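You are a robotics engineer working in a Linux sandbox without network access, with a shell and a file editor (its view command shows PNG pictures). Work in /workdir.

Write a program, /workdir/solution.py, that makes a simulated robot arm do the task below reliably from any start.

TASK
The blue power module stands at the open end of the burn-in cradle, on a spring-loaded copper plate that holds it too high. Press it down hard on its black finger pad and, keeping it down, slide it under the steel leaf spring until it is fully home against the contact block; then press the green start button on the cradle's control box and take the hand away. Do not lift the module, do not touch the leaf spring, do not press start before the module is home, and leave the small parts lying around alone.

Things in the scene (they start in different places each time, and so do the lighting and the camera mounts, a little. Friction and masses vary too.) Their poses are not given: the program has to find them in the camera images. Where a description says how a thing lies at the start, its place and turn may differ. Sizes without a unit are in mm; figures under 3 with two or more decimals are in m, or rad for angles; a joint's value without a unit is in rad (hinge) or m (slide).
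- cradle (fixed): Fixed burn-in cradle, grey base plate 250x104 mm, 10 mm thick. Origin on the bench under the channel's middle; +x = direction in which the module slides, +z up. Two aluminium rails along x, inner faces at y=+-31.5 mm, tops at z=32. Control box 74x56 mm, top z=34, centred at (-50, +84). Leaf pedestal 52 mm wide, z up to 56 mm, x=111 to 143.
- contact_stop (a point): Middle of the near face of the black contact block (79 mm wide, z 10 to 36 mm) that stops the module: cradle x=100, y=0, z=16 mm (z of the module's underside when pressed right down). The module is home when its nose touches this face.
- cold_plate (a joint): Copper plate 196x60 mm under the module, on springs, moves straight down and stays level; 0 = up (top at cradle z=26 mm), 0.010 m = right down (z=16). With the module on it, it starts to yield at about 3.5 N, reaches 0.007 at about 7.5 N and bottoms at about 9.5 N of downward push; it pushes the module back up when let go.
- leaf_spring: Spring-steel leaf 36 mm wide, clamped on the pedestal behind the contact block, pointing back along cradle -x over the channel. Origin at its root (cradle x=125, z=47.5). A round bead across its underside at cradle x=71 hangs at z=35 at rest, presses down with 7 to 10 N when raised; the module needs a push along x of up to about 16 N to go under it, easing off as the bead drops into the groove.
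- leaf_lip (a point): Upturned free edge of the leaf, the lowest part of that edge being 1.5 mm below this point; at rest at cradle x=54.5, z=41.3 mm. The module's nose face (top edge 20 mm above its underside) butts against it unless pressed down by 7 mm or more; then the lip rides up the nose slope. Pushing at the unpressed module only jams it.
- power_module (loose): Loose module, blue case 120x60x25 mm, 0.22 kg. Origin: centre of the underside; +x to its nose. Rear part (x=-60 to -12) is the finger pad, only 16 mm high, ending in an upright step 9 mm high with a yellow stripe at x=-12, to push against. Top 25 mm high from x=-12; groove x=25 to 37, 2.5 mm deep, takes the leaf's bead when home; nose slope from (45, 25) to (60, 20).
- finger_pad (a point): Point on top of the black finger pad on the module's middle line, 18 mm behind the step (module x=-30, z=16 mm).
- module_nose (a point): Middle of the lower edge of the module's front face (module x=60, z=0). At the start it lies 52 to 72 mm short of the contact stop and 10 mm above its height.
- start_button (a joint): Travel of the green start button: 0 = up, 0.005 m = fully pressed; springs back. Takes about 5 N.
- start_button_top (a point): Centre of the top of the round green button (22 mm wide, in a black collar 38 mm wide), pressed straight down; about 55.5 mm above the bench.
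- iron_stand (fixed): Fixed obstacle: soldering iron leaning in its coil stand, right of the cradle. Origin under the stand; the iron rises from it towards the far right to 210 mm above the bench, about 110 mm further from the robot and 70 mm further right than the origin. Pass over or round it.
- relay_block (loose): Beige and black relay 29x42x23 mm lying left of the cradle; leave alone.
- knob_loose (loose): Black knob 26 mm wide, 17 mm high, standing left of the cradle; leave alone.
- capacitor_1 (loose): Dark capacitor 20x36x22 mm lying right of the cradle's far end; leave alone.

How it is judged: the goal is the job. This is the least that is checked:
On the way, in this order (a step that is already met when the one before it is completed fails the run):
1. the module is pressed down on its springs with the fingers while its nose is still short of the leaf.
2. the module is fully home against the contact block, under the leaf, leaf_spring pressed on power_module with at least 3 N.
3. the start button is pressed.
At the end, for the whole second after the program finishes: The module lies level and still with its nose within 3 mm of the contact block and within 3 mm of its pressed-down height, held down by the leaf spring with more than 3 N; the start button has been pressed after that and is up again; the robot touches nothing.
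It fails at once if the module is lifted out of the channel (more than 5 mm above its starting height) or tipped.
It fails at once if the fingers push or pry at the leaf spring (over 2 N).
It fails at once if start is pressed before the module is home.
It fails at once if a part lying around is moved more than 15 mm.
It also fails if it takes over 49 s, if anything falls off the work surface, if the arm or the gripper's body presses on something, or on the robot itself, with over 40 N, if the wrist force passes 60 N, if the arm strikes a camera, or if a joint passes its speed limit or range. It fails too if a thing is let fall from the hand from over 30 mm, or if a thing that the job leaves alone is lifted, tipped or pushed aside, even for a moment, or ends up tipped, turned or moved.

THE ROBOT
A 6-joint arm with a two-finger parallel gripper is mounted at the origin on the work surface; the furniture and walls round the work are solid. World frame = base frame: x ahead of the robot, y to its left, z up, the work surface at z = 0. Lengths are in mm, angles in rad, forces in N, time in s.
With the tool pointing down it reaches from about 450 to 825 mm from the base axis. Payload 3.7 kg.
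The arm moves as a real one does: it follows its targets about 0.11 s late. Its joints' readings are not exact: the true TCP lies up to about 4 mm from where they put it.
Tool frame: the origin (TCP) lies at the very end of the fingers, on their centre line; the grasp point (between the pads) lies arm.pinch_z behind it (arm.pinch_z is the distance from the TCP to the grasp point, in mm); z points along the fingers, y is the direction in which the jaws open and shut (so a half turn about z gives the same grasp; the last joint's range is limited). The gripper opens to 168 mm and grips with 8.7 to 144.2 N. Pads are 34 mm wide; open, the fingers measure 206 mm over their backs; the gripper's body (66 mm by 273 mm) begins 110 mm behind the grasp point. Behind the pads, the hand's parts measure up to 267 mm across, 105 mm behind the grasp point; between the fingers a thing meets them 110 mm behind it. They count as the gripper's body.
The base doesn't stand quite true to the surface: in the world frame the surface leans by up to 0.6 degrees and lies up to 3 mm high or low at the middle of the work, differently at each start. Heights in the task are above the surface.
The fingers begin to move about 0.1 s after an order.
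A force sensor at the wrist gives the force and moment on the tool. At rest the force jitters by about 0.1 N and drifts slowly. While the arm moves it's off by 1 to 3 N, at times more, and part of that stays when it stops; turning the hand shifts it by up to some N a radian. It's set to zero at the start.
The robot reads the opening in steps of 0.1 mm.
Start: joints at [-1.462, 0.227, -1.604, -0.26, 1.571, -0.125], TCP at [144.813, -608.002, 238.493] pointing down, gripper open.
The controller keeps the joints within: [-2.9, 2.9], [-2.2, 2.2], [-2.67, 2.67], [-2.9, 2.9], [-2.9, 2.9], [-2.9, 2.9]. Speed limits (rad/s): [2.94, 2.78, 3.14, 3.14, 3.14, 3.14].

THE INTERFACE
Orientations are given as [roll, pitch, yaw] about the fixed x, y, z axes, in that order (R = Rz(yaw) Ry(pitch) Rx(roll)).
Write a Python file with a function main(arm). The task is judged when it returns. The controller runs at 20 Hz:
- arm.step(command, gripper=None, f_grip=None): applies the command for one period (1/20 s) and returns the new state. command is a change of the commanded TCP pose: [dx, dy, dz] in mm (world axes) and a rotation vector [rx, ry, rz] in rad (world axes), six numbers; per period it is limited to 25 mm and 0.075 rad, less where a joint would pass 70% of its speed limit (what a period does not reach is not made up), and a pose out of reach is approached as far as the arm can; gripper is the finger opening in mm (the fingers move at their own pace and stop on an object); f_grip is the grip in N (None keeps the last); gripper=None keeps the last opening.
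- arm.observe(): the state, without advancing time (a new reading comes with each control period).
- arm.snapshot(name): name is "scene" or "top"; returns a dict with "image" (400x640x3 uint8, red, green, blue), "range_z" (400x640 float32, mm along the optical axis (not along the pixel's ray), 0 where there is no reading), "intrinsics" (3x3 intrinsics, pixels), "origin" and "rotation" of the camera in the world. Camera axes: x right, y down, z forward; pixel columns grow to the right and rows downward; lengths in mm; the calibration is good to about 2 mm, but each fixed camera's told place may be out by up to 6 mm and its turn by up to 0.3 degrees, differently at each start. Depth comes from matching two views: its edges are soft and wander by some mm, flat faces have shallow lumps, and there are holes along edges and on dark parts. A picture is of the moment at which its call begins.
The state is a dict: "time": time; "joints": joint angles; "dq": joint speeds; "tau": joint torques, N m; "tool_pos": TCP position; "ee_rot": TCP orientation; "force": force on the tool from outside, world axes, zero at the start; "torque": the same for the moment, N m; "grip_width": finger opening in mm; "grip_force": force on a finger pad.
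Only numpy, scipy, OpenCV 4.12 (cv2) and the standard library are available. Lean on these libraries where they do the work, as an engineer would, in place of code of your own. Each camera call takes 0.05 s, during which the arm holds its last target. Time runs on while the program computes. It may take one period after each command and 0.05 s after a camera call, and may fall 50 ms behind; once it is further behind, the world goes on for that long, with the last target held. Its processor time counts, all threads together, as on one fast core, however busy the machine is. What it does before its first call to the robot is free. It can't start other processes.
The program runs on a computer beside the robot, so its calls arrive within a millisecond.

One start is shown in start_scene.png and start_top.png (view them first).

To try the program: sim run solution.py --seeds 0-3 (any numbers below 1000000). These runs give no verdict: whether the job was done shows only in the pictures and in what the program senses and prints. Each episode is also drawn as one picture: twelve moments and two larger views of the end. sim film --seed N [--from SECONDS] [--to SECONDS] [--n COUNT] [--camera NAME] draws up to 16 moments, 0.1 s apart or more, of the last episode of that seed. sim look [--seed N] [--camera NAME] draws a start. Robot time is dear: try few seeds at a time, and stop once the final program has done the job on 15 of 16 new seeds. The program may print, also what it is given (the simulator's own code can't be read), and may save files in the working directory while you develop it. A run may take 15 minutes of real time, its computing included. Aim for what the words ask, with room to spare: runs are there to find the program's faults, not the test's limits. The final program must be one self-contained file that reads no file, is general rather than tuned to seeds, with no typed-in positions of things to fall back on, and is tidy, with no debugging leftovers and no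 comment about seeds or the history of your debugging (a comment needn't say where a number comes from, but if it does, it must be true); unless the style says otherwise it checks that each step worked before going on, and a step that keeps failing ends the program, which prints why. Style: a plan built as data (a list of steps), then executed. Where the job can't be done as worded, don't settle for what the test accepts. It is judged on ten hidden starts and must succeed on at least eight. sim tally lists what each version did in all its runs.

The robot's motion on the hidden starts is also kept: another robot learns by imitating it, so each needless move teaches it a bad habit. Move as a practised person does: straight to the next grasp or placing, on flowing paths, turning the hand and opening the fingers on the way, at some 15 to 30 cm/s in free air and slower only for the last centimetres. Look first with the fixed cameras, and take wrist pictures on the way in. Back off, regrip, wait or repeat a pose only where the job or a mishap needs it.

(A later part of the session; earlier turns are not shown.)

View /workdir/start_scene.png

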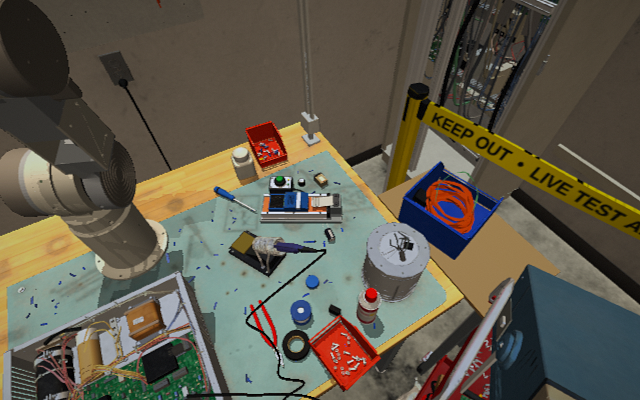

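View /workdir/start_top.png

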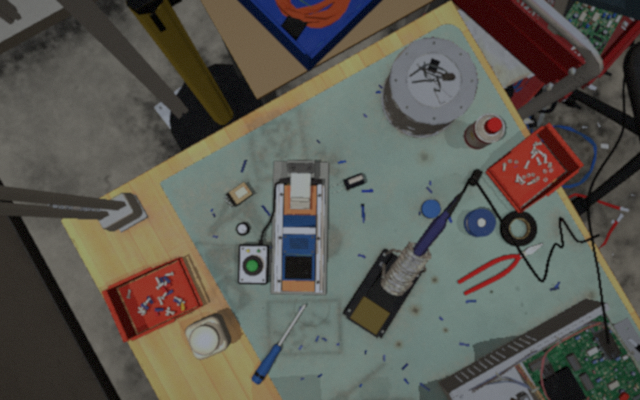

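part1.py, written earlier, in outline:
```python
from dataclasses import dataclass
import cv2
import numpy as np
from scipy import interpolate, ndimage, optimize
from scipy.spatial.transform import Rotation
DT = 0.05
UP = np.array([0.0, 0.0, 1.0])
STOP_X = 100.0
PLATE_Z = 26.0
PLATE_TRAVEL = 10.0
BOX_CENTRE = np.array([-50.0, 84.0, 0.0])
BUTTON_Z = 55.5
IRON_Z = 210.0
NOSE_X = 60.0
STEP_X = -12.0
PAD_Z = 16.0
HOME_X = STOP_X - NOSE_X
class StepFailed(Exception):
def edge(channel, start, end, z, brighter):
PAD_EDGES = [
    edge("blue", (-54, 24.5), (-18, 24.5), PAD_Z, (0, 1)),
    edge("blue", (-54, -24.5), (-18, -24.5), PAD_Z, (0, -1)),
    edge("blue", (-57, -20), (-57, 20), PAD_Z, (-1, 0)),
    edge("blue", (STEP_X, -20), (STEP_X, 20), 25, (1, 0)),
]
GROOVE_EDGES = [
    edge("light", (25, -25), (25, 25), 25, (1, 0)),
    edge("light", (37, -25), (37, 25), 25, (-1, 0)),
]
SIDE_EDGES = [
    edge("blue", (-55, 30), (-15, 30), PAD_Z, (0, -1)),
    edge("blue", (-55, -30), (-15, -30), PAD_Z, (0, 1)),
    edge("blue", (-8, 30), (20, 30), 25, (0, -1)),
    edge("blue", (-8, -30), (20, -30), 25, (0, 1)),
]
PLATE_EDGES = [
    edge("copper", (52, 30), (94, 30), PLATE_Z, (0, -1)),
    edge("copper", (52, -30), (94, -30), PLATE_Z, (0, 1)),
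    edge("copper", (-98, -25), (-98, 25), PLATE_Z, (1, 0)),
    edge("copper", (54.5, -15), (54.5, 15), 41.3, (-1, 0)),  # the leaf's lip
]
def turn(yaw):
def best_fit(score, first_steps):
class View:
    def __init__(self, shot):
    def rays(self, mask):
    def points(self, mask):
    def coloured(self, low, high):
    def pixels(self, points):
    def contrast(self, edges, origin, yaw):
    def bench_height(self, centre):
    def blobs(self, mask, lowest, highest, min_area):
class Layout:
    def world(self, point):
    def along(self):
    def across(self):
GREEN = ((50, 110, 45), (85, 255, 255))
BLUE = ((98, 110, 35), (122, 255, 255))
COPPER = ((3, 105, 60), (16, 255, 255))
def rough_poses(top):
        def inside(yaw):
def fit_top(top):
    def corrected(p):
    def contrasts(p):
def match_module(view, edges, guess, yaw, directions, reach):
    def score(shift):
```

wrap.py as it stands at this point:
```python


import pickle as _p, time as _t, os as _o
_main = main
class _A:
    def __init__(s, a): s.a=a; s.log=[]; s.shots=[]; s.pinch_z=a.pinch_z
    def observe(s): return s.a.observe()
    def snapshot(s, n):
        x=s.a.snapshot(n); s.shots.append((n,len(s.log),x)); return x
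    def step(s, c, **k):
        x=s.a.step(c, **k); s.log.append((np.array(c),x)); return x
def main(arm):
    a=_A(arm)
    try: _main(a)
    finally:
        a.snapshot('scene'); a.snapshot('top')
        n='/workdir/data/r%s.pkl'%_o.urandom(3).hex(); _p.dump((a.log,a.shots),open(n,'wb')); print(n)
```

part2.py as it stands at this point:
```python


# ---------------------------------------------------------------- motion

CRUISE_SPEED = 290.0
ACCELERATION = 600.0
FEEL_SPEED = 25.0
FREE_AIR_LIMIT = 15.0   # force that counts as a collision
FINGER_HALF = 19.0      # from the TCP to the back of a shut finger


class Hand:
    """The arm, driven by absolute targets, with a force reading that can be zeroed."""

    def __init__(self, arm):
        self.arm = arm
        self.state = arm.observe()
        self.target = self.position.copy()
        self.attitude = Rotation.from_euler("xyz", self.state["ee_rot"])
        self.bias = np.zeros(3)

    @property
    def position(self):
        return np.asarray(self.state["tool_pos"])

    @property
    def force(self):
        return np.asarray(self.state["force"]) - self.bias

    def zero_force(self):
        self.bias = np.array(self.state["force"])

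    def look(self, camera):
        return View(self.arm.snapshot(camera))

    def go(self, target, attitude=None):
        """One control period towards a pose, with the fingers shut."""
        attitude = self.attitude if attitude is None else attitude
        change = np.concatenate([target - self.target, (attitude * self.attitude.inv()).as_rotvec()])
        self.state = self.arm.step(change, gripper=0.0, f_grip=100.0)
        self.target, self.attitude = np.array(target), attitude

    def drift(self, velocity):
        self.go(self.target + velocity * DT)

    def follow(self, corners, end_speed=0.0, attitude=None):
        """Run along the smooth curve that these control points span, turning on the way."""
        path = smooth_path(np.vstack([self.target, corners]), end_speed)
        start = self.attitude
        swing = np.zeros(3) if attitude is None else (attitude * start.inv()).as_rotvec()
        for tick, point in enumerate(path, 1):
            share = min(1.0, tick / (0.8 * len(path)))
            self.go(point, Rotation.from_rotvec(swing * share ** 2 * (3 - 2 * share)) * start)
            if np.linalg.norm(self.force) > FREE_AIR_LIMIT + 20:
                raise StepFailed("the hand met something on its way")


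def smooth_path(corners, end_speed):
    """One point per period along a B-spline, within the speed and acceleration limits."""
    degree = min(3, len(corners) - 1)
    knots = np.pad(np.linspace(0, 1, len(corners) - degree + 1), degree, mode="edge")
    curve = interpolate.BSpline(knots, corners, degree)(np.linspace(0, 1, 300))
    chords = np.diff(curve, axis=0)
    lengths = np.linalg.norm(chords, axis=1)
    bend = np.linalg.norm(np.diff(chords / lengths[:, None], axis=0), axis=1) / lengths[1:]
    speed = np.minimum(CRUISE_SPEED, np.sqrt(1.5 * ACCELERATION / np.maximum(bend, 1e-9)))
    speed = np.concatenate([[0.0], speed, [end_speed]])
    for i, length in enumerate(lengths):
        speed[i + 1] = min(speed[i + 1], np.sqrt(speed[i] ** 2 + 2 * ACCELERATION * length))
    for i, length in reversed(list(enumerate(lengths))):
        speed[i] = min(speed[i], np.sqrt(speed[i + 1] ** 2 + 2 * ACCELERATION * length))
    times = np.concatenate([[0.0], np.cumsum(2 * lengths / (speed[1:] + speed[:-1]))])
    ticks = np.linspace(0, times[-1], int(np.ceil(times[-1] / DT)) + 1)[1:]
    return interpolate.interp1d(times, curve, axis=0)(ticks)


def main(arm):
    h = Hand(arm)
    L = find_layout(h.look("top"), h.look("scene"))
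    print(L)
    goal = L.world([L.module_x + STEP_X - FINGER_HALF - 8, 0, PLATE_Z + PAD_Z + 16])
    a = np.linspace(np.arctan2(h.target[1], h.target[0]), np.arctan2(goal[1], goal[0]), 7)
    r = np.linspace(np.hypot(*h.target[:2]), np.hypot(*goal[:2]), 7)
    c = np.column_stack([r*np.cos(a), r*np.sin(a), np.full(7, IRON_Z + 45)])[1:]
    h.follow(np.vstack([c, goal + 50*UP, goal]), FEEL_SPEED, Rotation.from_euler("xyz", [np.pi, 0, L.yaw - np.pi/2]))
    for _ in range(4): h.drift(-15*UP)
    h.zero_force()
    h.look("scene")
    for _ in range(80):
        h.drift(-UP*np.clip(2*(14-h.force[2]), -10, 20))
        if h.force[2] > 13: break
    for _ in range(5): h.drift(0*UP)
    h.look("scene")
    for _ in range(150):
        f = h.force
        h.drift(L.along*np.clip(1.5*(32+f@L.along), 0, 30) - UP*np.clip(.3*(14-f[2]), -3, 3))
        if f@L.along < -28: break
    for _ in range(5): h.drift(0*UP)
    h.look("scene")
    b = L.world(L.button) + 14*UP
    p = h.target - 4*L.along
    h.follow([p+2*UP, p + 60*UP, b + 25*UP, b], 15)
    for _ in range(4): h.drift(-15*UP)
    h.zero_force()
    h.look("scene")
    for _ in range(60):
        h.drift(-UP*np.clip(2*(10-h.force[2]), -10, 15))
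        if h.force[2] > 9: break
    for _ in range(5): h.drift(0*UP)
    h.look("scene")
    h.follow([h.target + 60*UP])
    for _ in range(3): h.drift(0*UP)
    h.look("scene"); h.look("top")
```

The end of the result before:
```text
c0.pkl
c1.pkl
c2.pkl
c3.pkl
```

```bash
cd /workdir; cat > wrap.py <<'E'


import pickle as _p, os as _o
_main = main
class _A:
    def __init__(s, a):
        s.a=a; s.pinch_z=a.pinch_z
        n='/workdir/data/r%s.pkl'%_o.urandom(3).hex(); s.f=open(n,'wb',0); print(n)
    def observe(s): return s.a.observe()
    def snapshot(s, n):
        x=s.a.snapshot(n); s.f.write(_p.dumps((n,x))); return x
    def step(s, c, **k):
        x=s.a.step(c, **k); s.f.write(_p.dumps(('s',(np.array(c),x)))); return x
def main(arm):
    a=_A(arm)
    _main(a)
    a.snapshot('scene'); a.snapshot('top')
E
cat > rd.py <<'E'
import pickle,sys,numpy as np,cv2,importlib
import part1 as S
def load(f):
    o=[];h=open(f,'rb')
    while 1:
        try:o.append(pickle.load(h))
        except Exception:return o
if __name__=='__main__':
  np.set_printoptions(precision=1,suppress=True,linewidth=200,floatmode='fixed')
  o=load(sys.argv[1]);L=S.find_layout(S.View(o[0][1]),S.View(o[1][1]));R=S.turn(L.yaw);cmd=None;ims=[]
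  for k,x in o:
    if k=='s':
        c,s=x
        cmd=s['tool_pos']+c[:3] if cmd is None else cmd+c[:3]
        if s['time']>float(sys.argv[2]):print('%.2f'%s['time'],(cmd-L.origin)@R,(s['tool_pos']-L.origin)@R,s['force']@R,(s['torque']@R*10),'%.1f'%s['grip_width'])
    else:
        print(k)
        if k=='scene':
            v=S.View(x);c=v.pixels(L.origin[None]+[0,15,50])[:,0].astype(int);w=50
            ims.append(cv2.resize(v.image[c[0]-w:c[0]+w,c[1]-w:c[1]+w,::-1],(500,500),interpolation=cv2.INTER_CUBIC))
  ims+=[ims[0]*0]*(-len(ims)%4)
  cv2.imwrite('pics/r.png',np.vstack([np.hstack(ims[i:i+4]) for i in range(0,len(ims),4)]))
E
python3 - <<'E'
s=open('/workdir/part2.py').read()
s=s.replace("np.clip(1.5*(32+f@L.along), 0, 30)","np.clip(.5*(32+f@L.along), 0, 8) * (1 if (h.target-L.origin)@L.along > -8 else 3)").replace("range(150)","range(300)").replace("np.clip(2*(14-h.force[2]), -10, 20)","np.clip(1.3*(14-h.force[2]), -10, 20)").replace("np.clip(2*(10-h.force[2]), -10, 15)","np.clip(1.2*(10-h.force[2]), -10, 15)")
open('/workdir/part2.py','w').write(s)
E
cat part1.py part2.py wrap.py > dev.py; sim run dev.py --seeds 2; python3 rd.py data/r*.pkl 3.5
```

View /workdir/pics/r.png

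```text
seed 2: stopped at 11.55 s: the program stopped with an error, or used up its computing time (11.55 s)
  peaks (forces smoothed over 0.04 s; joint_speed as a share of its limit): {'wrist_N': 58.98, 'joint_speed': 0.35}
  printed:
    Traceback (most recent call last):
      File "/workdir/dev.py", line 364, in main
        _main(a)
        ~~~~~^^^
      File "/workdir/dev.py", line 337, in main
        h.follow([p+2*UP, p + 60*UP, b + 25*UP, b], 15)
        ~~~~~~~~^^^^^^^^^^^^^^^^^^^^^^^^^^^^^^^^^^^^^^^
      File "/workdir/dev.py", line 290, in follow
        raise StepFailed("the hand met something on its way")
    program.StepFailed: the hand met something on its way
    /workdir/data/r6940f6.pkl
    Layout(origin=array([5.30874075e+02, 1.11281517e+02, 4.48535716e-01]), yaw=np.float64(-0.2600269407765172), module_x=np.float64(-18.036372717504893), button=array([-51.67514839,  83.53650549,  55.5       ]), scene_origin=array([527.48622909, 113.47739506,  -2.57781328]))
seed 2 drawn, picture: /workdir/pics/film_6_2.png
1 run
top
scene
3.55 [-51.9  -8.4 185.9] [-46.1 -15.0 216.3] [-0.2  1.4  2.2] [1.3 1.1 0.1] 0.4
3.60 [-53.5  -5.8 171.8] [-48.8 -10.3 204.0] [-0.9  0.7  1.9] [1.2 1.0 0.1] 0.4
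3.65 [-54.7  -3.8 157.6] [-51.2  -6.8 190.2] [-0.2 -0.2  0.6] [1.0 1.0 0.0] 0.4
3.70 [-55.6  -2.4 143.3] [-53.0  -4.2 175.8] [-0.3 -0.3  0.6] [0.8 1.0 0.0] 0.4
3.75 [-56.2  -1.4 129.0] [-54.4  -2.4 161.2] [-0.8  0.4  0.7] [ 0.6  0.9 -0.0] 0.4
3.80 [-56.6  -0.8 115.2] [-55.3  -1.1 146.6] [-0.3  1.0  1.0] [ 0.4  0.7 -0.0] 0.4
3.85 [-56.8  -0.4 102.9] [-55.9  -0.2 132.2] [-0.6  0.1  1.2] [0.4 0.4 0.0] 0.4
3.90 [-56.9  -0.2  92.1] [-56.6   0.2 118.2] [-0.5  0.5 -0.2] [0.4 0.2 0.1] 0.4
3.95 [-57.0  -0.1  82.7] [-57.4   0.4 105.1] [ 0.4  0.5 -0.8] [0.1 0.3 0.1] 0.4
4.00 [-57.0  -0.0  74.8] [-58.0   0.3  93.3] [ 0.2  0.9 -1.6] [0.1 0.2 0.0] 0.4
4.05 [-57.0  -0.0  68.4] [-58.4   0.2  83.3] [ 1.2 -0.4 -2.1] [0.0 0.3 0.0] 0.4
4.10 [-57.0  -0.0  63.5] [-58.7   0.1  75.0] [ 0.2 -0.6 -1.6] [0.1 0.1 0.0] 0.4
4.15 [-57.0  -0.0  60.3] [-58.8   0.1  68.3] [-0.7 -0.3 -1.3] [-0.0  0.0  0.0] 0.4
4.20 [-57.0  -0.0  58.0] [-59.0   0.0  63.1] [-0.4 -0.1 -1.2] [0.0 0.1 0.1] 0.4
4.25 [-57.0  -0.0  57.3] [-59.0   0.0  59.6] [ 0.0 -0.1 -1.5] [-0.1  0.1 -0.0] 0.4
4.30 [-57.0  -0.0  56.5] [-58.8   0.1  57.7] [ 0.1 -0.3 -1.4] [-0.1  0.3  0.0] 0.4
4.35 [-57.0  -0.0  55.8] [-58.2   0.2  57.1] [-0.1 -0.2 -0.9] [-0.0  0.4 -0.0] 0.4
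4.40 [-57.0  -0.0  55.0] [-57.4   0.5  57.4] [ 0.0 -0.1 -0.1] [0.0 0.2 0.1] 0.4
scene
4.50 [-57.0  -0.0  54.1] [-56.4   0.8  57.6] [-0.2  0.3  0.6] [ 0.1  0.1 -0.0] 0.4
4.55 [-57.0  -0.0  53.2] [-56.3   0.6  57.1] [-0.0 -0.0  0.4] [ 0.1  0.4 -0.1] 0.4
4.60 [-57.0  -0.0  52.4] [-56.2   0.5  56.4] [ 0.1 -0.1  0.7] [0.0 0.2 0.1] 0.4
4.65 [-57.0  -0.0  51.5] [-56.3   0.3  55.3] [ 0.3 -0.4  0.5] [0.0 0.2 0.1] 0.4
4.70 [-57.0  -0.0  50.6] [-56.5   0.1  53.9] [ 0.0 -0.5  0.5] [-0.1  0.2  0.1] 0.4
4.75 [-57.0  -0.0  49.7] [-56.7  -0.1  52.6] [ 0.0 -0.2 -0.1] [-0.1  0.3  0.0] 0.4
4.80 [-57.0  -0.0  48.8] [-56.9  -0.3  51.4] [ 0.1 -0.0 -0.2] [-0.1  0.2  0.0] 0.4
4.85 [-57.0  -0.0  47.9] [-56.9  -0.3  50.3] [ 0.1 -0.0 -0.2] [0.0 0.2 0.1] 0.4
4.90 [-57.0  -0.0  47.0] [-56.9  -0.4  49.3] [-0.0 -0.3 -0.0] [-0.0  0.2  0.0] 0.4
4.95 [-57.0  -0.0  46.1] [-56.9  -0.4  48.4] [-0.1 -0.2 -0.1] [-0.0  0.1  0.1] 0.4
5.00 [-57.0  -0.0  45.2] [-56.9  -0.4  47.5] [-0.1 -0.2 -0.4] [0.0 0.1 0.0] 0.4
5.05 [-57.0  -0.0  44.2] [-56.9  -0.4  46.6] [-0.4 -0.3  0.0] [-0.0  0.2  0.0] 0.4
5.10 [-57.0  -0.0  43.3] [-56.9  -0.4  45.7] [ 0.4 -0.4 -0.3] [0.1 0.1 0.0] 0.4
5.15 [-57.0  -0.0  42.4] [-56.9  -0.4  44.8] [-0.1 -0.5 -0.0] [-0.0  0.2 -0.0] 0.4
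5.20 [-57.0  -0.0  41.5] [-56.9  -0.4  43.8] [-0.0 -0.1 -0.2] [0.1 0.2 0.1] 0.4
5.25 [-57.0  -0.0  40.6] [-56.9  -0.4  42.9] [-0.1 -0.1  0.2] [-0.0  0.2  0.0] 0.4
5.30 [-57.0  -0.0  39.7] [-56.9  -0.4  42.0] [-0.2 -0.1 -0.2] [0.0 0.1 0.1] 0.4
5.35 [-57.0  -0.0  38.8] [-56.9  -0.4  41.1] [-0.2 -0.1  0.1] [0.1 0.2 0.0] 0.4
5.40 [-57.0  -0.0  37.9] [-56.9  -0.4  40.2] [-0.3 -0.0  0.2] [0.0 0.2 0.1] 0.4
5.45 [-57.0  -0.0  37.0] [-56.8  -0.4  39.4] [-2.2 -0.5  4.2] [0.2 6.7 0.3] 0.4
5.50 [-57.0  -0.0  36.4] [-56.7  -0.3  38.5] [-2.7 -0.5  4.7] [0.5 7.2 0.4] 0.4
5.55 [-57.0  -0.0  35.8] [-56.7  -0.3  37.7] [-2.3 -0.2  5.0] [1.2 6.6 0.2] 0.4
5.60 [-57.0  -0.0  35.2] [-56.7  -0.3  37.0] [-2.4  0.3  5.5] [1.4 7.1 0.2] 0.4
5.65 [-57.0  -0.0  34.6] [-56.7  -0.3  36.4] [-2.7  0.2  5.6] [1.5 8.4 0.2] 0.4
5.70 [-57.0  -0.0  34.1] [-56.7  -0.3  35.8] [-2.9 -0.0  6.4] [1.5 9.7 0.3] 0.4
5.75 [-57.0  -0.0  33.6] [-56.7  -0.3  35.3] [-2.9 -0.4  6.6] [1.2 9.5 0.3] 0.4
5.80 [-57.0  -0.0  33.1] [-56.6  -0.3  34.8] [-3.0 -0.3  6.9] [0.9 9.7 0.4] 0.4
5.85 [-57.0  -0.0  32.7] [-56.6  -0.3  34.4] [-3.3 -0.6  7.2] [ 0.9 10.1  0.3] 0.4
5.90 [-57.0  -0.0  32.2] [-56.6  -0.3  33.9] [-3.4 -0.3  7.5] [ 0.8 10.5  0.4] 0.4
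5.95 [-57.0  -0.0  31.8] [-56.6  -0.3  33.5] [-3.7 -0.3  7.6] [ 0.8 10.7  0.3] 0.4
6.00 [-57.0  -0.0  31.4] [-56.6  -0.3  33.1] [-3.5 -0.3  7.8] [ 0.8 10.9  0.3] 0.4
6.05 [-57.0  -0.0  31.0] [-56.5  -0.3  32.7] [-4.0 -0.2  8.3] [ 0.7 11.2  0.3] 0.4
6.10 [-57.0  -0.0  30.6] [-56.5  -0.3  32.3] [-3.7 -0.1  8.3] [ 0.8 11.5  0.3] 0.4
6.15 [-57.0  -0.0  30.3] [-56.5  -0.2  31.9] [-3.8 -0.0  8.5] [ 0.8 11.8  0.3] 0.4
6.20 [-57.0  -0.0  29.9] [-56.5  -0.2  31.5] [-3.5 -0.1  8.6] [ 0.8 11.9  0.3] 0.4
6.25 [-57.0  -0.0  29.6] [-56.5  -0.2  31.2] [-3.7 -0.5  8.9] [ 0.8 12.2  0.4] 0.4
6.30 [-57.0  -0.0  29.2] [-56.4  -0.2  30.9] [-3.5 -0.4  8.9] [ 0.7 12.4  0.4] 0.4
6.35 [-57.0  -0.0  28.9] [-56.4  -0.2  30.5] [-4.0 -0.1  9.4] [ 0.7 12.6  0.3] 0.4
6.40 [-57.0  -0.0  28.6] [-56.4  -0.2  30.2] [-4.1 -0.6  9.4] [ 0.8 12.8  0.4] 0.4
6.45 [-57.0  -0.0  28.3] [-56.4  -0.2  29.9] [-6.5 -1.0 14.9] [-0.2 19.6  0.5] 0.4
6.50 [-57.0  -0.0  28.3] [-56.1  -0.1  29.9] [-6.7 -1.6 18.2] [-1.1 21.3  0.4] 0.4
6.55 [-57.0  -0.0  28.3] [-55.9  -0.0  29.8] [-8.6 -1.8 21.5] [-2.1 26.9  0.5] 0.4
6.60 [-57.0  -0.0  28.3] [-55.9   0.0  29.9] [-7.8 -2.0 20.6] [-1.7 23.9  0.3] 0.4
6.65 [-57.0  -0.0  28.3] [-55.8   0.0  29.9] [-7.4 -1.7 20.0] [-1.7 23.4  0.3] 0.4
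6.70 [-57.0  -0.0  28.3] [-55.8   0.0  29.9] [-7.4 -1.7 20.1] [-1.7 23.3  0.3] 0.4
scene
6.80 [-55.8  -0.0  28.4] [-55.8   0.0  29.9] [-7.5 -1.7 20.0] [-1.6 23.3  0.4] 0.4
6.85 [-54.6  -0.0  28.5] [-55.8   0.0  29.8] [-9.0 -1.8 21.7] [-1.6 26.8  0.4] 0.4
6.90 [-53.4  -0.0  28.6] [-55.2   0.1  29.9] [-7.0 -0.4 16.8] [ 1.4 20.7  0.4] 0.4
6.95 [-52.2  -0.0  28.6] [-54.2   0.2  29.9] [-6.7 -0.0 16.5] [ 2.1 20.6  0.3] 0.4
7.00 [-51.0  -0.0  28.7] [-53.1   0.2  29.9] [-6.0  0.1 16.0] [ 2.4 19.5  0.3] 0.4
7.05 [-49.8  -0.0  28.7] [-51.8   0.2  29.9] [-6.4  0.0 16.3] [ 2.4 19.8  0.3] 0.4
7.10 [-48.6  -0.0  28.8] [-50.6   0.2  29.9] [-6.5 -0.0 16.4] [ 2.4 19.8  0.3] 0.4
7.15 [-47.4  -0.0  28.8] [-49.4   0.2  29.9] [-6.1  0.2 16.5] [ 2.4 19.6  0.2] 0.4
7.20 [-46.2  -0.0  28.8] [-48.3   0.1  29.9] [-6.2 -0.1 16.0] [ 2.4 19.4  0.3] 0.4
7.25 [-45.0  -0.0  28.9] [-47.1   0.1  29.9] [-6.5 -0.2 15.4] [ 2.3 19.2  0.3] 0.4
7.30 [-43.8  -0.0  28.9] [-45.9   0.1  30.0] [-5.8  0.1 15.2] [ 2.5 18.4  0.2] 0.4
7.35 [-42.6  -0.0  28.9] [-44.7   0.1  30.0] [-6.2  0.2 14.6] [ 2.3 17.9  0.3] 0.4
7.40 [-41.4  -0.0  28.9] [-43.6   0.1  30.0] [-5.9  0.1 14.4] [ 2.3 17.8  0.2] 0.4
7.45 [-40.2  -0.0  28.9] [-42.4   0.1  30.0] [-5.6 -0.0 14.2] [ 2.3 17.5  0.2] 0.4
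7.50 [-39.0  -0.0  28.9] [-41.2   0.1  30.0] [-5.8 -0.0 14.4] [ 2.2 18.1  0.3] 0.4
7.55 [-37.8  -0.0  28.9] [-40.0   0.1  30.0] [-5.4 -0.1 14.3] [ 2.3 17.2  0.3] 0.4
7.60 [-36.6  -0.0  28.9] [-38.8   0.1  30.0] [-5.5  0.0 14.4] [ 2.3 17.2  0.4] 0.4
7.65 [-35.4  -0.0  28.9] [-37.6   0.1  30.0] [-5.7 -0.2 14.1] [ 2.4 17.3  0.4] 0.4
7.70 [-34.2  -0.0  28.9] [-36.4   0.1  30.0] [-5.6  0.3 13.8] [ 2.4 17.3  0.4] 0.4
7.75 [-33.0  -0.0  28.9] [-35.2   0.1  30.0] [-5.6  0.1 13.6] [ 2.4 17.2  0.4] 0.4
7.80 [-31.8  -0.0  28.9] [-34.0   0.1  30.0] [-5.8  0.1 14.1] [ 2.4 17.2  0.3] 0.4
7.85 [-30.6  -0.0  28.9] [-32.8   0.1  30.0] [-5.8 -0.2 13.9] [ 2.4 17.3  0.3] 0.4
7.90 [-29.4  -0.0  28.9] [-31.6   0.1  30.0] [-6.0 -0.3 14.0] [ 2.4 17.4  0.3] 0.4
7.95 [-28.2  -0.0  28.9] [-30.4   0.1  30.0] [-8.4 -0.4 16.5] [ 2.0 25.5  0.6] 0.4
8.00 [-27.0  -0.0  29.0] [-29.4   0.2  29.9] [-10.1  -0.8  20.0] [ 0.4 30.9  0.7] 0.4
8.05 [-25.8  -0.0  29.1] [-28.2   0.2  29.9] [-9.1 -0.1 17.9] [ 1.6 27.9  0.7] 0.4
8.10 [-24.6  -0.0  29.1] [-27.0   0.3  30.0] [-8.5 -0.1 17.4] [ 2.1 26.6  0.6] 0.4
8.15 [-23.4  -0.0  29.2] [-26.0   0.3  29.9] [-12.2  -0.7  19.2] [ 1.0 37.3  0.4] 0.4
8.20 [-22.2  -0.0  29.3] [-25.0   0.4  29.9] [-16.5  -1.6  25.5] [-2.1 48.1 -0.5] 0.4
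8.25 [-21.1  -0.0  29.4] [-24.0   0.5  29.9] [-15.7  -0.8  22.0] [-0.2 45.0 -0.3] 0.4
8.30 [-19.9  -0.0  29.5] [-22.9   0.5  29.9] [-14.5  -0.2  19.4] [ 0.9 42.4 -0.4] 0.4
8.35 [-18.7  -0.0  29.6] [-21.8   0.5  29.9] [-13.9  -0.1  17.7] [ 1.4 40.8 -0.1] 0.4
8.40 [-17.5  -0.0  29.7] [-20.9   0.6  29.9] [-19.2  -1.3  24.9] [-1.8 55.4 -0.5] 0.4
8.45 [-16.5  -0.0  29.8] [-19.8   0.6  29.9] [-17.7  -1.0  21.3] [-0.2 52.2 -0.5] 0.4
8.50 [-15.5  -0.0  29.9] [-18.8   0.7  29.9] [-18.1  -0.9  21.3] [ 0.0 52.6 -0.3] 0.4
8.55 [-14.4  -0.0  30.0] [-17.9   0.7  29.9] [-18.0  -0.3  19.9] [ 0.7 51.5 -0.3] 0.4
8.60 [-13.4  -0.0  30.1] [-17.0   0.7  29.9] [-17.6  -0.3  18.4] [ 1.3 50.4 -0.1] 0.4
8.65 [-12.3  -0.0  30.2] [-16.1   0.6  29.9] [-17.5  -0.2  17.8] [ 1.3 49.9 -0.2] 0.4
8.70 [-11.2  -0.0  30.3] [-15.1   0.6  29.9] [-17.6  -0.1  17.0] [ 1.3 49.8 -0.1] 0.4
8.75 [-10.1  -0.0  30.3] [-14.1   0.6  29.9] [-17.6  -0.1  16.4] [ 1.3 49.9 -0.1] 0.4
8.80 [-9.0 -0.0 30.3] [-13.1   0.6  30.0] [-17.7  -0.2  16.7] [ 1.3 50.0 -0.2] 0.4
8.85 [-8.0 -0.0 30.4] [-12.1   0.6  29.9] [-18.2  -0.1  16.8] [ 1.2 50.6 -0.1] 0.4
8.90 [-7.6 -0.0 30.4] [-11.0   0.6  29.9] [-17.8   0.1  16.4] [ 1.1 50.6 -0.1] 0.4
8.95 [-7.3 -0.0 30.5] [-10.1   0.6  29.9] [-18.1   0.0  16.8] [ 1.4 50.7 -0.1] 0.4
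9.00 [-6.9 -0.0 30.5] [-9.6  0.6 29.9] [-18.1   0.1  17.0] [ 1.6 50.7 -0.1] 0.4
9.05 [-6.6 -0.0 30.5] [-9.2  0.5 29.9] [-17.5   0.0  15.9] [ 1.9 49.5 -0.1] 0.4
9.10 [-6.2 -0.0 30.6] [-8.9  0.5 30.0] [-17.1   0.3  14.5] [ 2.0 47.7 -0.2] 0.4
9.15 [-5.8 -0.0 30.6] [-8.7  0.5 30.0] [-16.7  -0.0  13.6] [ 1.8 47.0 -0.1] 0.4
9.20 [-5.5 -0.0 30.6] [-8.4  0.5 30.0] [-16.7   0.2  13.1] [ 1.6 46.4 -0.1] 0.4
9.25 [-5.1 -0.0 30.6] [-8.0  0.5 30.0] [-16.2   0.1  12.9] [ 1.4 45.4 -0.2] 0.4
9.30 [-4.7 -0.0 30.5] [-7.6  0.5 30.0] [-14.9  -0.1  11.6] [ 1.4 41.5 -0.2] 0.4
9.35 [-4.3 -0.0 30.5] [-7.2  0.5 30.0] [-17.2   0.3  14.1] [ 1.4 47.7 -0.2] 0.4
9.40 [-3.9 -0.0 30.5] [-6.7  0.5 30.0] [-13.7  -0.1  11.0] [ 0.7 38.4 -0.2] 0.4
9.45 [-3.5 -0.0 30.5] [-6.3  0.4 30.0] [-12.9   0.1  10.0] [ 1.5 35.8 -0.2] 0.4
9.50 [-3.1 -0.0 30.4] [-5.8  0.4 30.0] [-11.9  -0.0   9.3] [ 1.5 33.5 -0.1] 0.4
9.55 [-2.7 -0.0 30.3] [-5.3  0.4 30.0] [-12.2  -0.0  10.0] [ 1.3 33.9 -0.1] 0.4
9.60 [-2.3 -0.0 30.3] [-4.9  0.4 30.0] [-12.3  -0.5  10.9] [ 0.7 34.9 -0.2] 0.4
9.65 [-1.9 -0.0 30.2] [-4.4  0.4 30.0] [-12.6  -0.6  12.0] [ 0.3 35.8 -0.3] 0.4
9.70 [-1.5 -0.0 30.2] [-4.0  0.4 30.0] [-12.8  -0.6  12.5] [ 0.0 36.4 -0.4] 0.4
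9.75 [-1.1 -0.0 30.2] [-3.5  0.5 30.0] [-12.9  -0.6  12.9] [-0.0 36.8 -0.4] 0.4
9.80 [-0.7 -0.0 30.2] [-3.1  0.5 30.0] [-12.9  -0.6  12.9] [ 0.1 37.0 -0.4] 0.4
9.85 [-0.3 -0.0 30.2] [-2.7  0.5 29.9] [-13.2  -0.5  13.0] [ 0.1 37.0 -0.4] 0.4
9.90 [ 0.1 -0.0 30.1] [-2.3  0.5 29.9] [-13.2  -0.5  13.0] [ 0.3 37.0 -0.4] 0.4
9.95 [ 0.5 -0.0 30.1] [-1.9  0.5 29.9] [-13.3  -0.5  12.9] [ 0.2 37.2 -0.4] 0.4
10.00 [ 0.9 -0.0 30.1] [-1.4  0.5 29.9] [-13.4  -0.5  13.4] [ 0.3 37.3 -0.4] 0.4
10.05 [ 1.3 -0.0 30.1] [-1.0  0.5 29.9] [-13.1  -0.5  13.6] [ 0.3 37.5 -0.4] 0.4
10.10 [ 1.7 -0.0 30.1] [-0.6  0.5 29.9] [-13.2  -0.4  13.2] [ 0.4 37.6 -0.3] 0.4
10.15 [ 2.1 -0.0 30.1] [-0.2  0.5 29.9] [-13.3  -0.5  13.4] [ 0.4 37.7 -0.4] 0.4
10.20 [ 2.5 -0.0 30.1] [ 0.2  0.5 29.9] [-13.3  -0.6  13.6] [ 0.5 37.7 -0.3] 0.4
10.25 [ 2.9 -0.0 30.1] [ 0.6  0.5 29.9] [-13.2  -0.8  13.5] [ 0.5 37.7 -0.4] 0.4
10.30 [ 3.3 -0.0 30.1] [ 1.0  0.5 29.9] [-12.5  -0.5  12.9] [ 0.6 36.2 -0.3] 0.4
10.35 [ 3.7 -0.0 30.1] [ 1.5  0.5 30.0] [-11.5  -0.3  11.5] [ 0.9 32.3 -0.4] 0.4
10.40 [ 4.1 -0.0 30.0] [ 1.9  0.5 30.0] [-9.3  0.2  9.3] [ 2.1 26.2 -0.2] 0.4
10.45 [ 4.5 -0.0 29.9] [ 2.4  0.4 30.0] [-7.8  0.5  8.1] [ 2.9 22.5 -0.1] 0.4
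10.50 [ 4.9 -0.0 29.9] [ 3.0  0.4 30.0] [-5.4  0.7  6.1] [ 3.6 15.4  0.3] 0.4
10.55 [ 5.3 -0.0 29.7] [ 3.6  0.2 30.0] [-2.2  0.9  4.1] [3.2 6.4 0.0] 0.4
10.60 [ 5.7 -0.0 29.6] [ 4.5 -0.2 30.1] [ 0.7 -0.2  1.9] [ 0.3 -2.5 -0.1] 0.4
10.65 [ 6.1 -0.0 29.4] [ 5.0 -0.4 30.0] [-4.0  0.2  7.4] [ 2.0 12.7  0.4] 0.4
10.70 [ 6.5 -0.0 29.3] [ 5.4 -0.4 29.9] [-13.0  -1.5  18.3] [-3.4 38.8 -0.0] 0.4
10.75 [ 6.9 -0.0 29.4] [ 5.8 -0.3 29.9] [-14.9  -2.3  21.1] [-5.0 43.7 -0.6] 0.4
10.80 [ 7.3 -0.0 29.5] [ 6.1 -0.2 29.9] [-14.6  -2.3  20.4] [-4.3 42.3 -0.8] 0.4
10.85 [ 7.7 -0.0 29.6] [ 6.5 -0.1 29.9] [-14.0  -2.1  18.8] [-3.3 40.7 -0.9] 0.4
10.90 [ 8.1 -0.0 29.7] [ 6.7 -0.1 29.9] [-13.4  -1.6  17.2] [-2.3 38.9 -0.8] 0.4
10.95 [ 8.5 -0.0 29.7] [ 7.1 -0.1 29.9] [-13.0  -1.4  15.8] [-1.5 37.6 -0.8] 0.4
11.00 [ 8.9 -0.0 29.8] [ 7.4 -0.1 29.9] [-12.8  -1.0  14.9] [-0.9 36.9 -0.6] 0.4
11.05 [ 9.3 -0.0 29.8] [ 7.7 -0.1 29.9] [-12.9  -0.9  14.9] [-0.7 37.0 -0.5] 0.4
11.10 [ 9.7 -0.0 29.8] [ 7.9 -0.0 29.9] [-24.5  -4.2  27.6] [-9.9 68.5 -0.8] 0.4
11.15 [ 9.9 -0.0 29.9] [ 8.0  0.0 29.8] [-35.4  -7.8  39.9] [-19.5  98.9  -1.0] 0.4
11.20 [ 9.9 -0.0 30.1] [ 8.0  0.0 29.8] [-38.2  -8.5  42.4] [-21.8 105.8  -1.5] 0.4
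11.25 [ 9.9 -0.0 30.1] [ 8.0  0.0 29.8] [-39.1  -8.8  43.3] [-22.5 107.6  -1.5] 0.4
11.30 [ 9.9 -0.0 30.1] [ 8.0  0.0 29.8] [-38.9  -8.8  43.4] [-22.2 107.2  -1.5] 0.4
11.35 [ 9.9 -0.0 30.1] [ 8.0  0.0 29.8] [-38.7  -8.8  43.7] [-22.4 107.1  -1.6] 0.4
11.40 [ 9.9 -0.0 30.1] [ 8.0  0.0 29.8] [-38.6  -8.8  43.6] [-22.3 107.2  -1.7] 0.4
11.45 [ 9.9 -0.0 30.1] [ 8.0  0.0 29.8] [-38.8  -9.0  43.5] [-22.3 107.1  -1.6] 0.4
scene
11.55 [ 9.3  0.0 30.5] [ 8.0  0.0 29.8] [-38.7  -8.7  43.9] [-22.1 106.6  -1.7] 0.4
```

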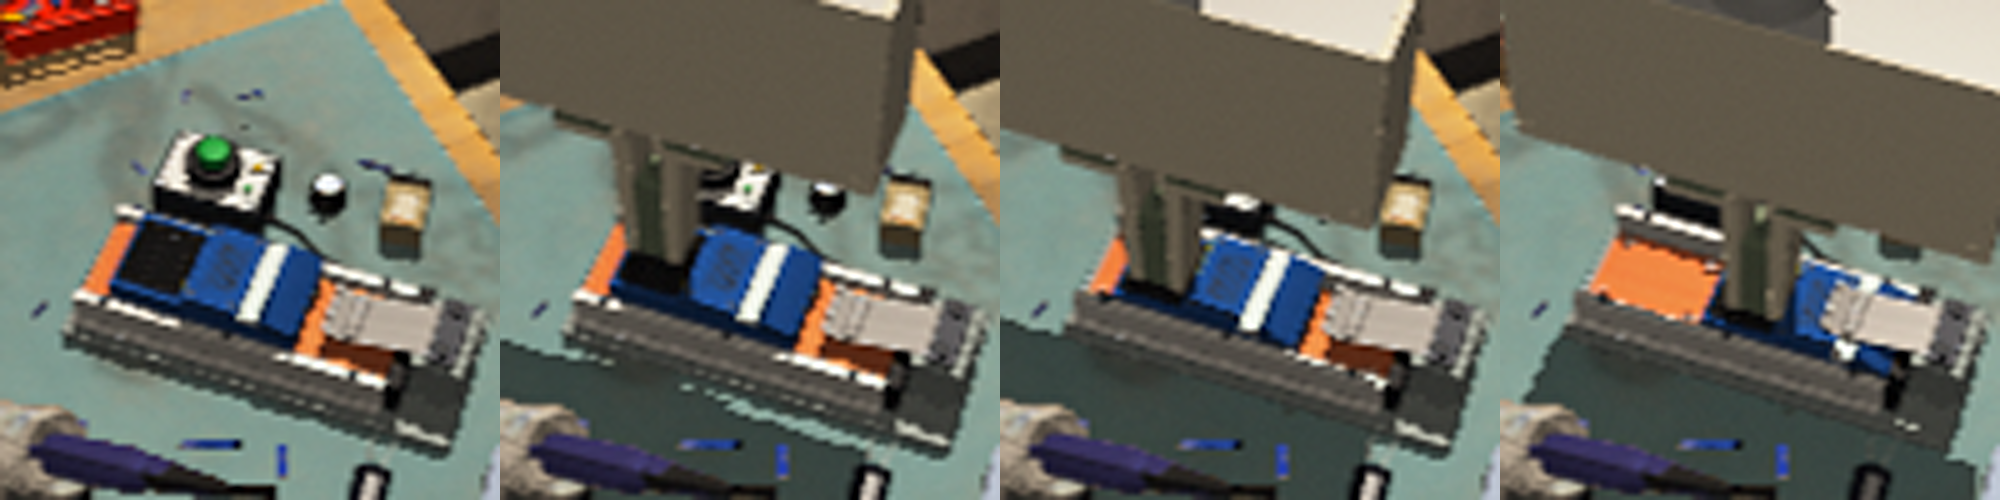

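```bash
cd /workdir; cat > f.py <<'E'
import rd,sys,numpy as np,cv2,part1 as S
np.set_printoptions(precision=1,suppress=True,linewidth=200)
o=rd.load(sys.argv[1]);L=S.find_layout(S.View(o[0][1]),S.View(o[1][1]));R=S.turn(L.yaw)
print((L.scene_origin-L.origin)@R)
ims=[]
for k,x in o[2:]:
    if k=='s': s=x[1]
    elif k=='scene':
        v=S.View(x);P=(v.points(np.ones((400,640),bool))-s['tool_pos'])@R
        P=P[(abs(P[:,0])<60)&(abs(P[:,1])<60)&(P[:,2]>-20)&(P[:,2]<130)]
        im=np.zeros((600,960,3),'u1')
        for p in P:
            cv2.circle(im,(int(240+p[0]*4),int(520-p[2]*4)),2,(255,255,255),-1);cv2.circle(im,(int(720+p[1]*4),int(520-p[2]*4)),2,(255,255,255),-1)
        cv2.rectangle(im,(240-76,520),(240+76,0),(0,0,255));cv2.rectangle(im,(720-68,520),(720+68,0),(0,0,255));ims.append(im)
cv2.imwrite('pics/f.png',np.vstack(ims[:2]))
E
python3 f.py data/r6940f6.pkl
```

View /workdir/pics/f.png

```text
[-3.8  1.3 -3. ]
```

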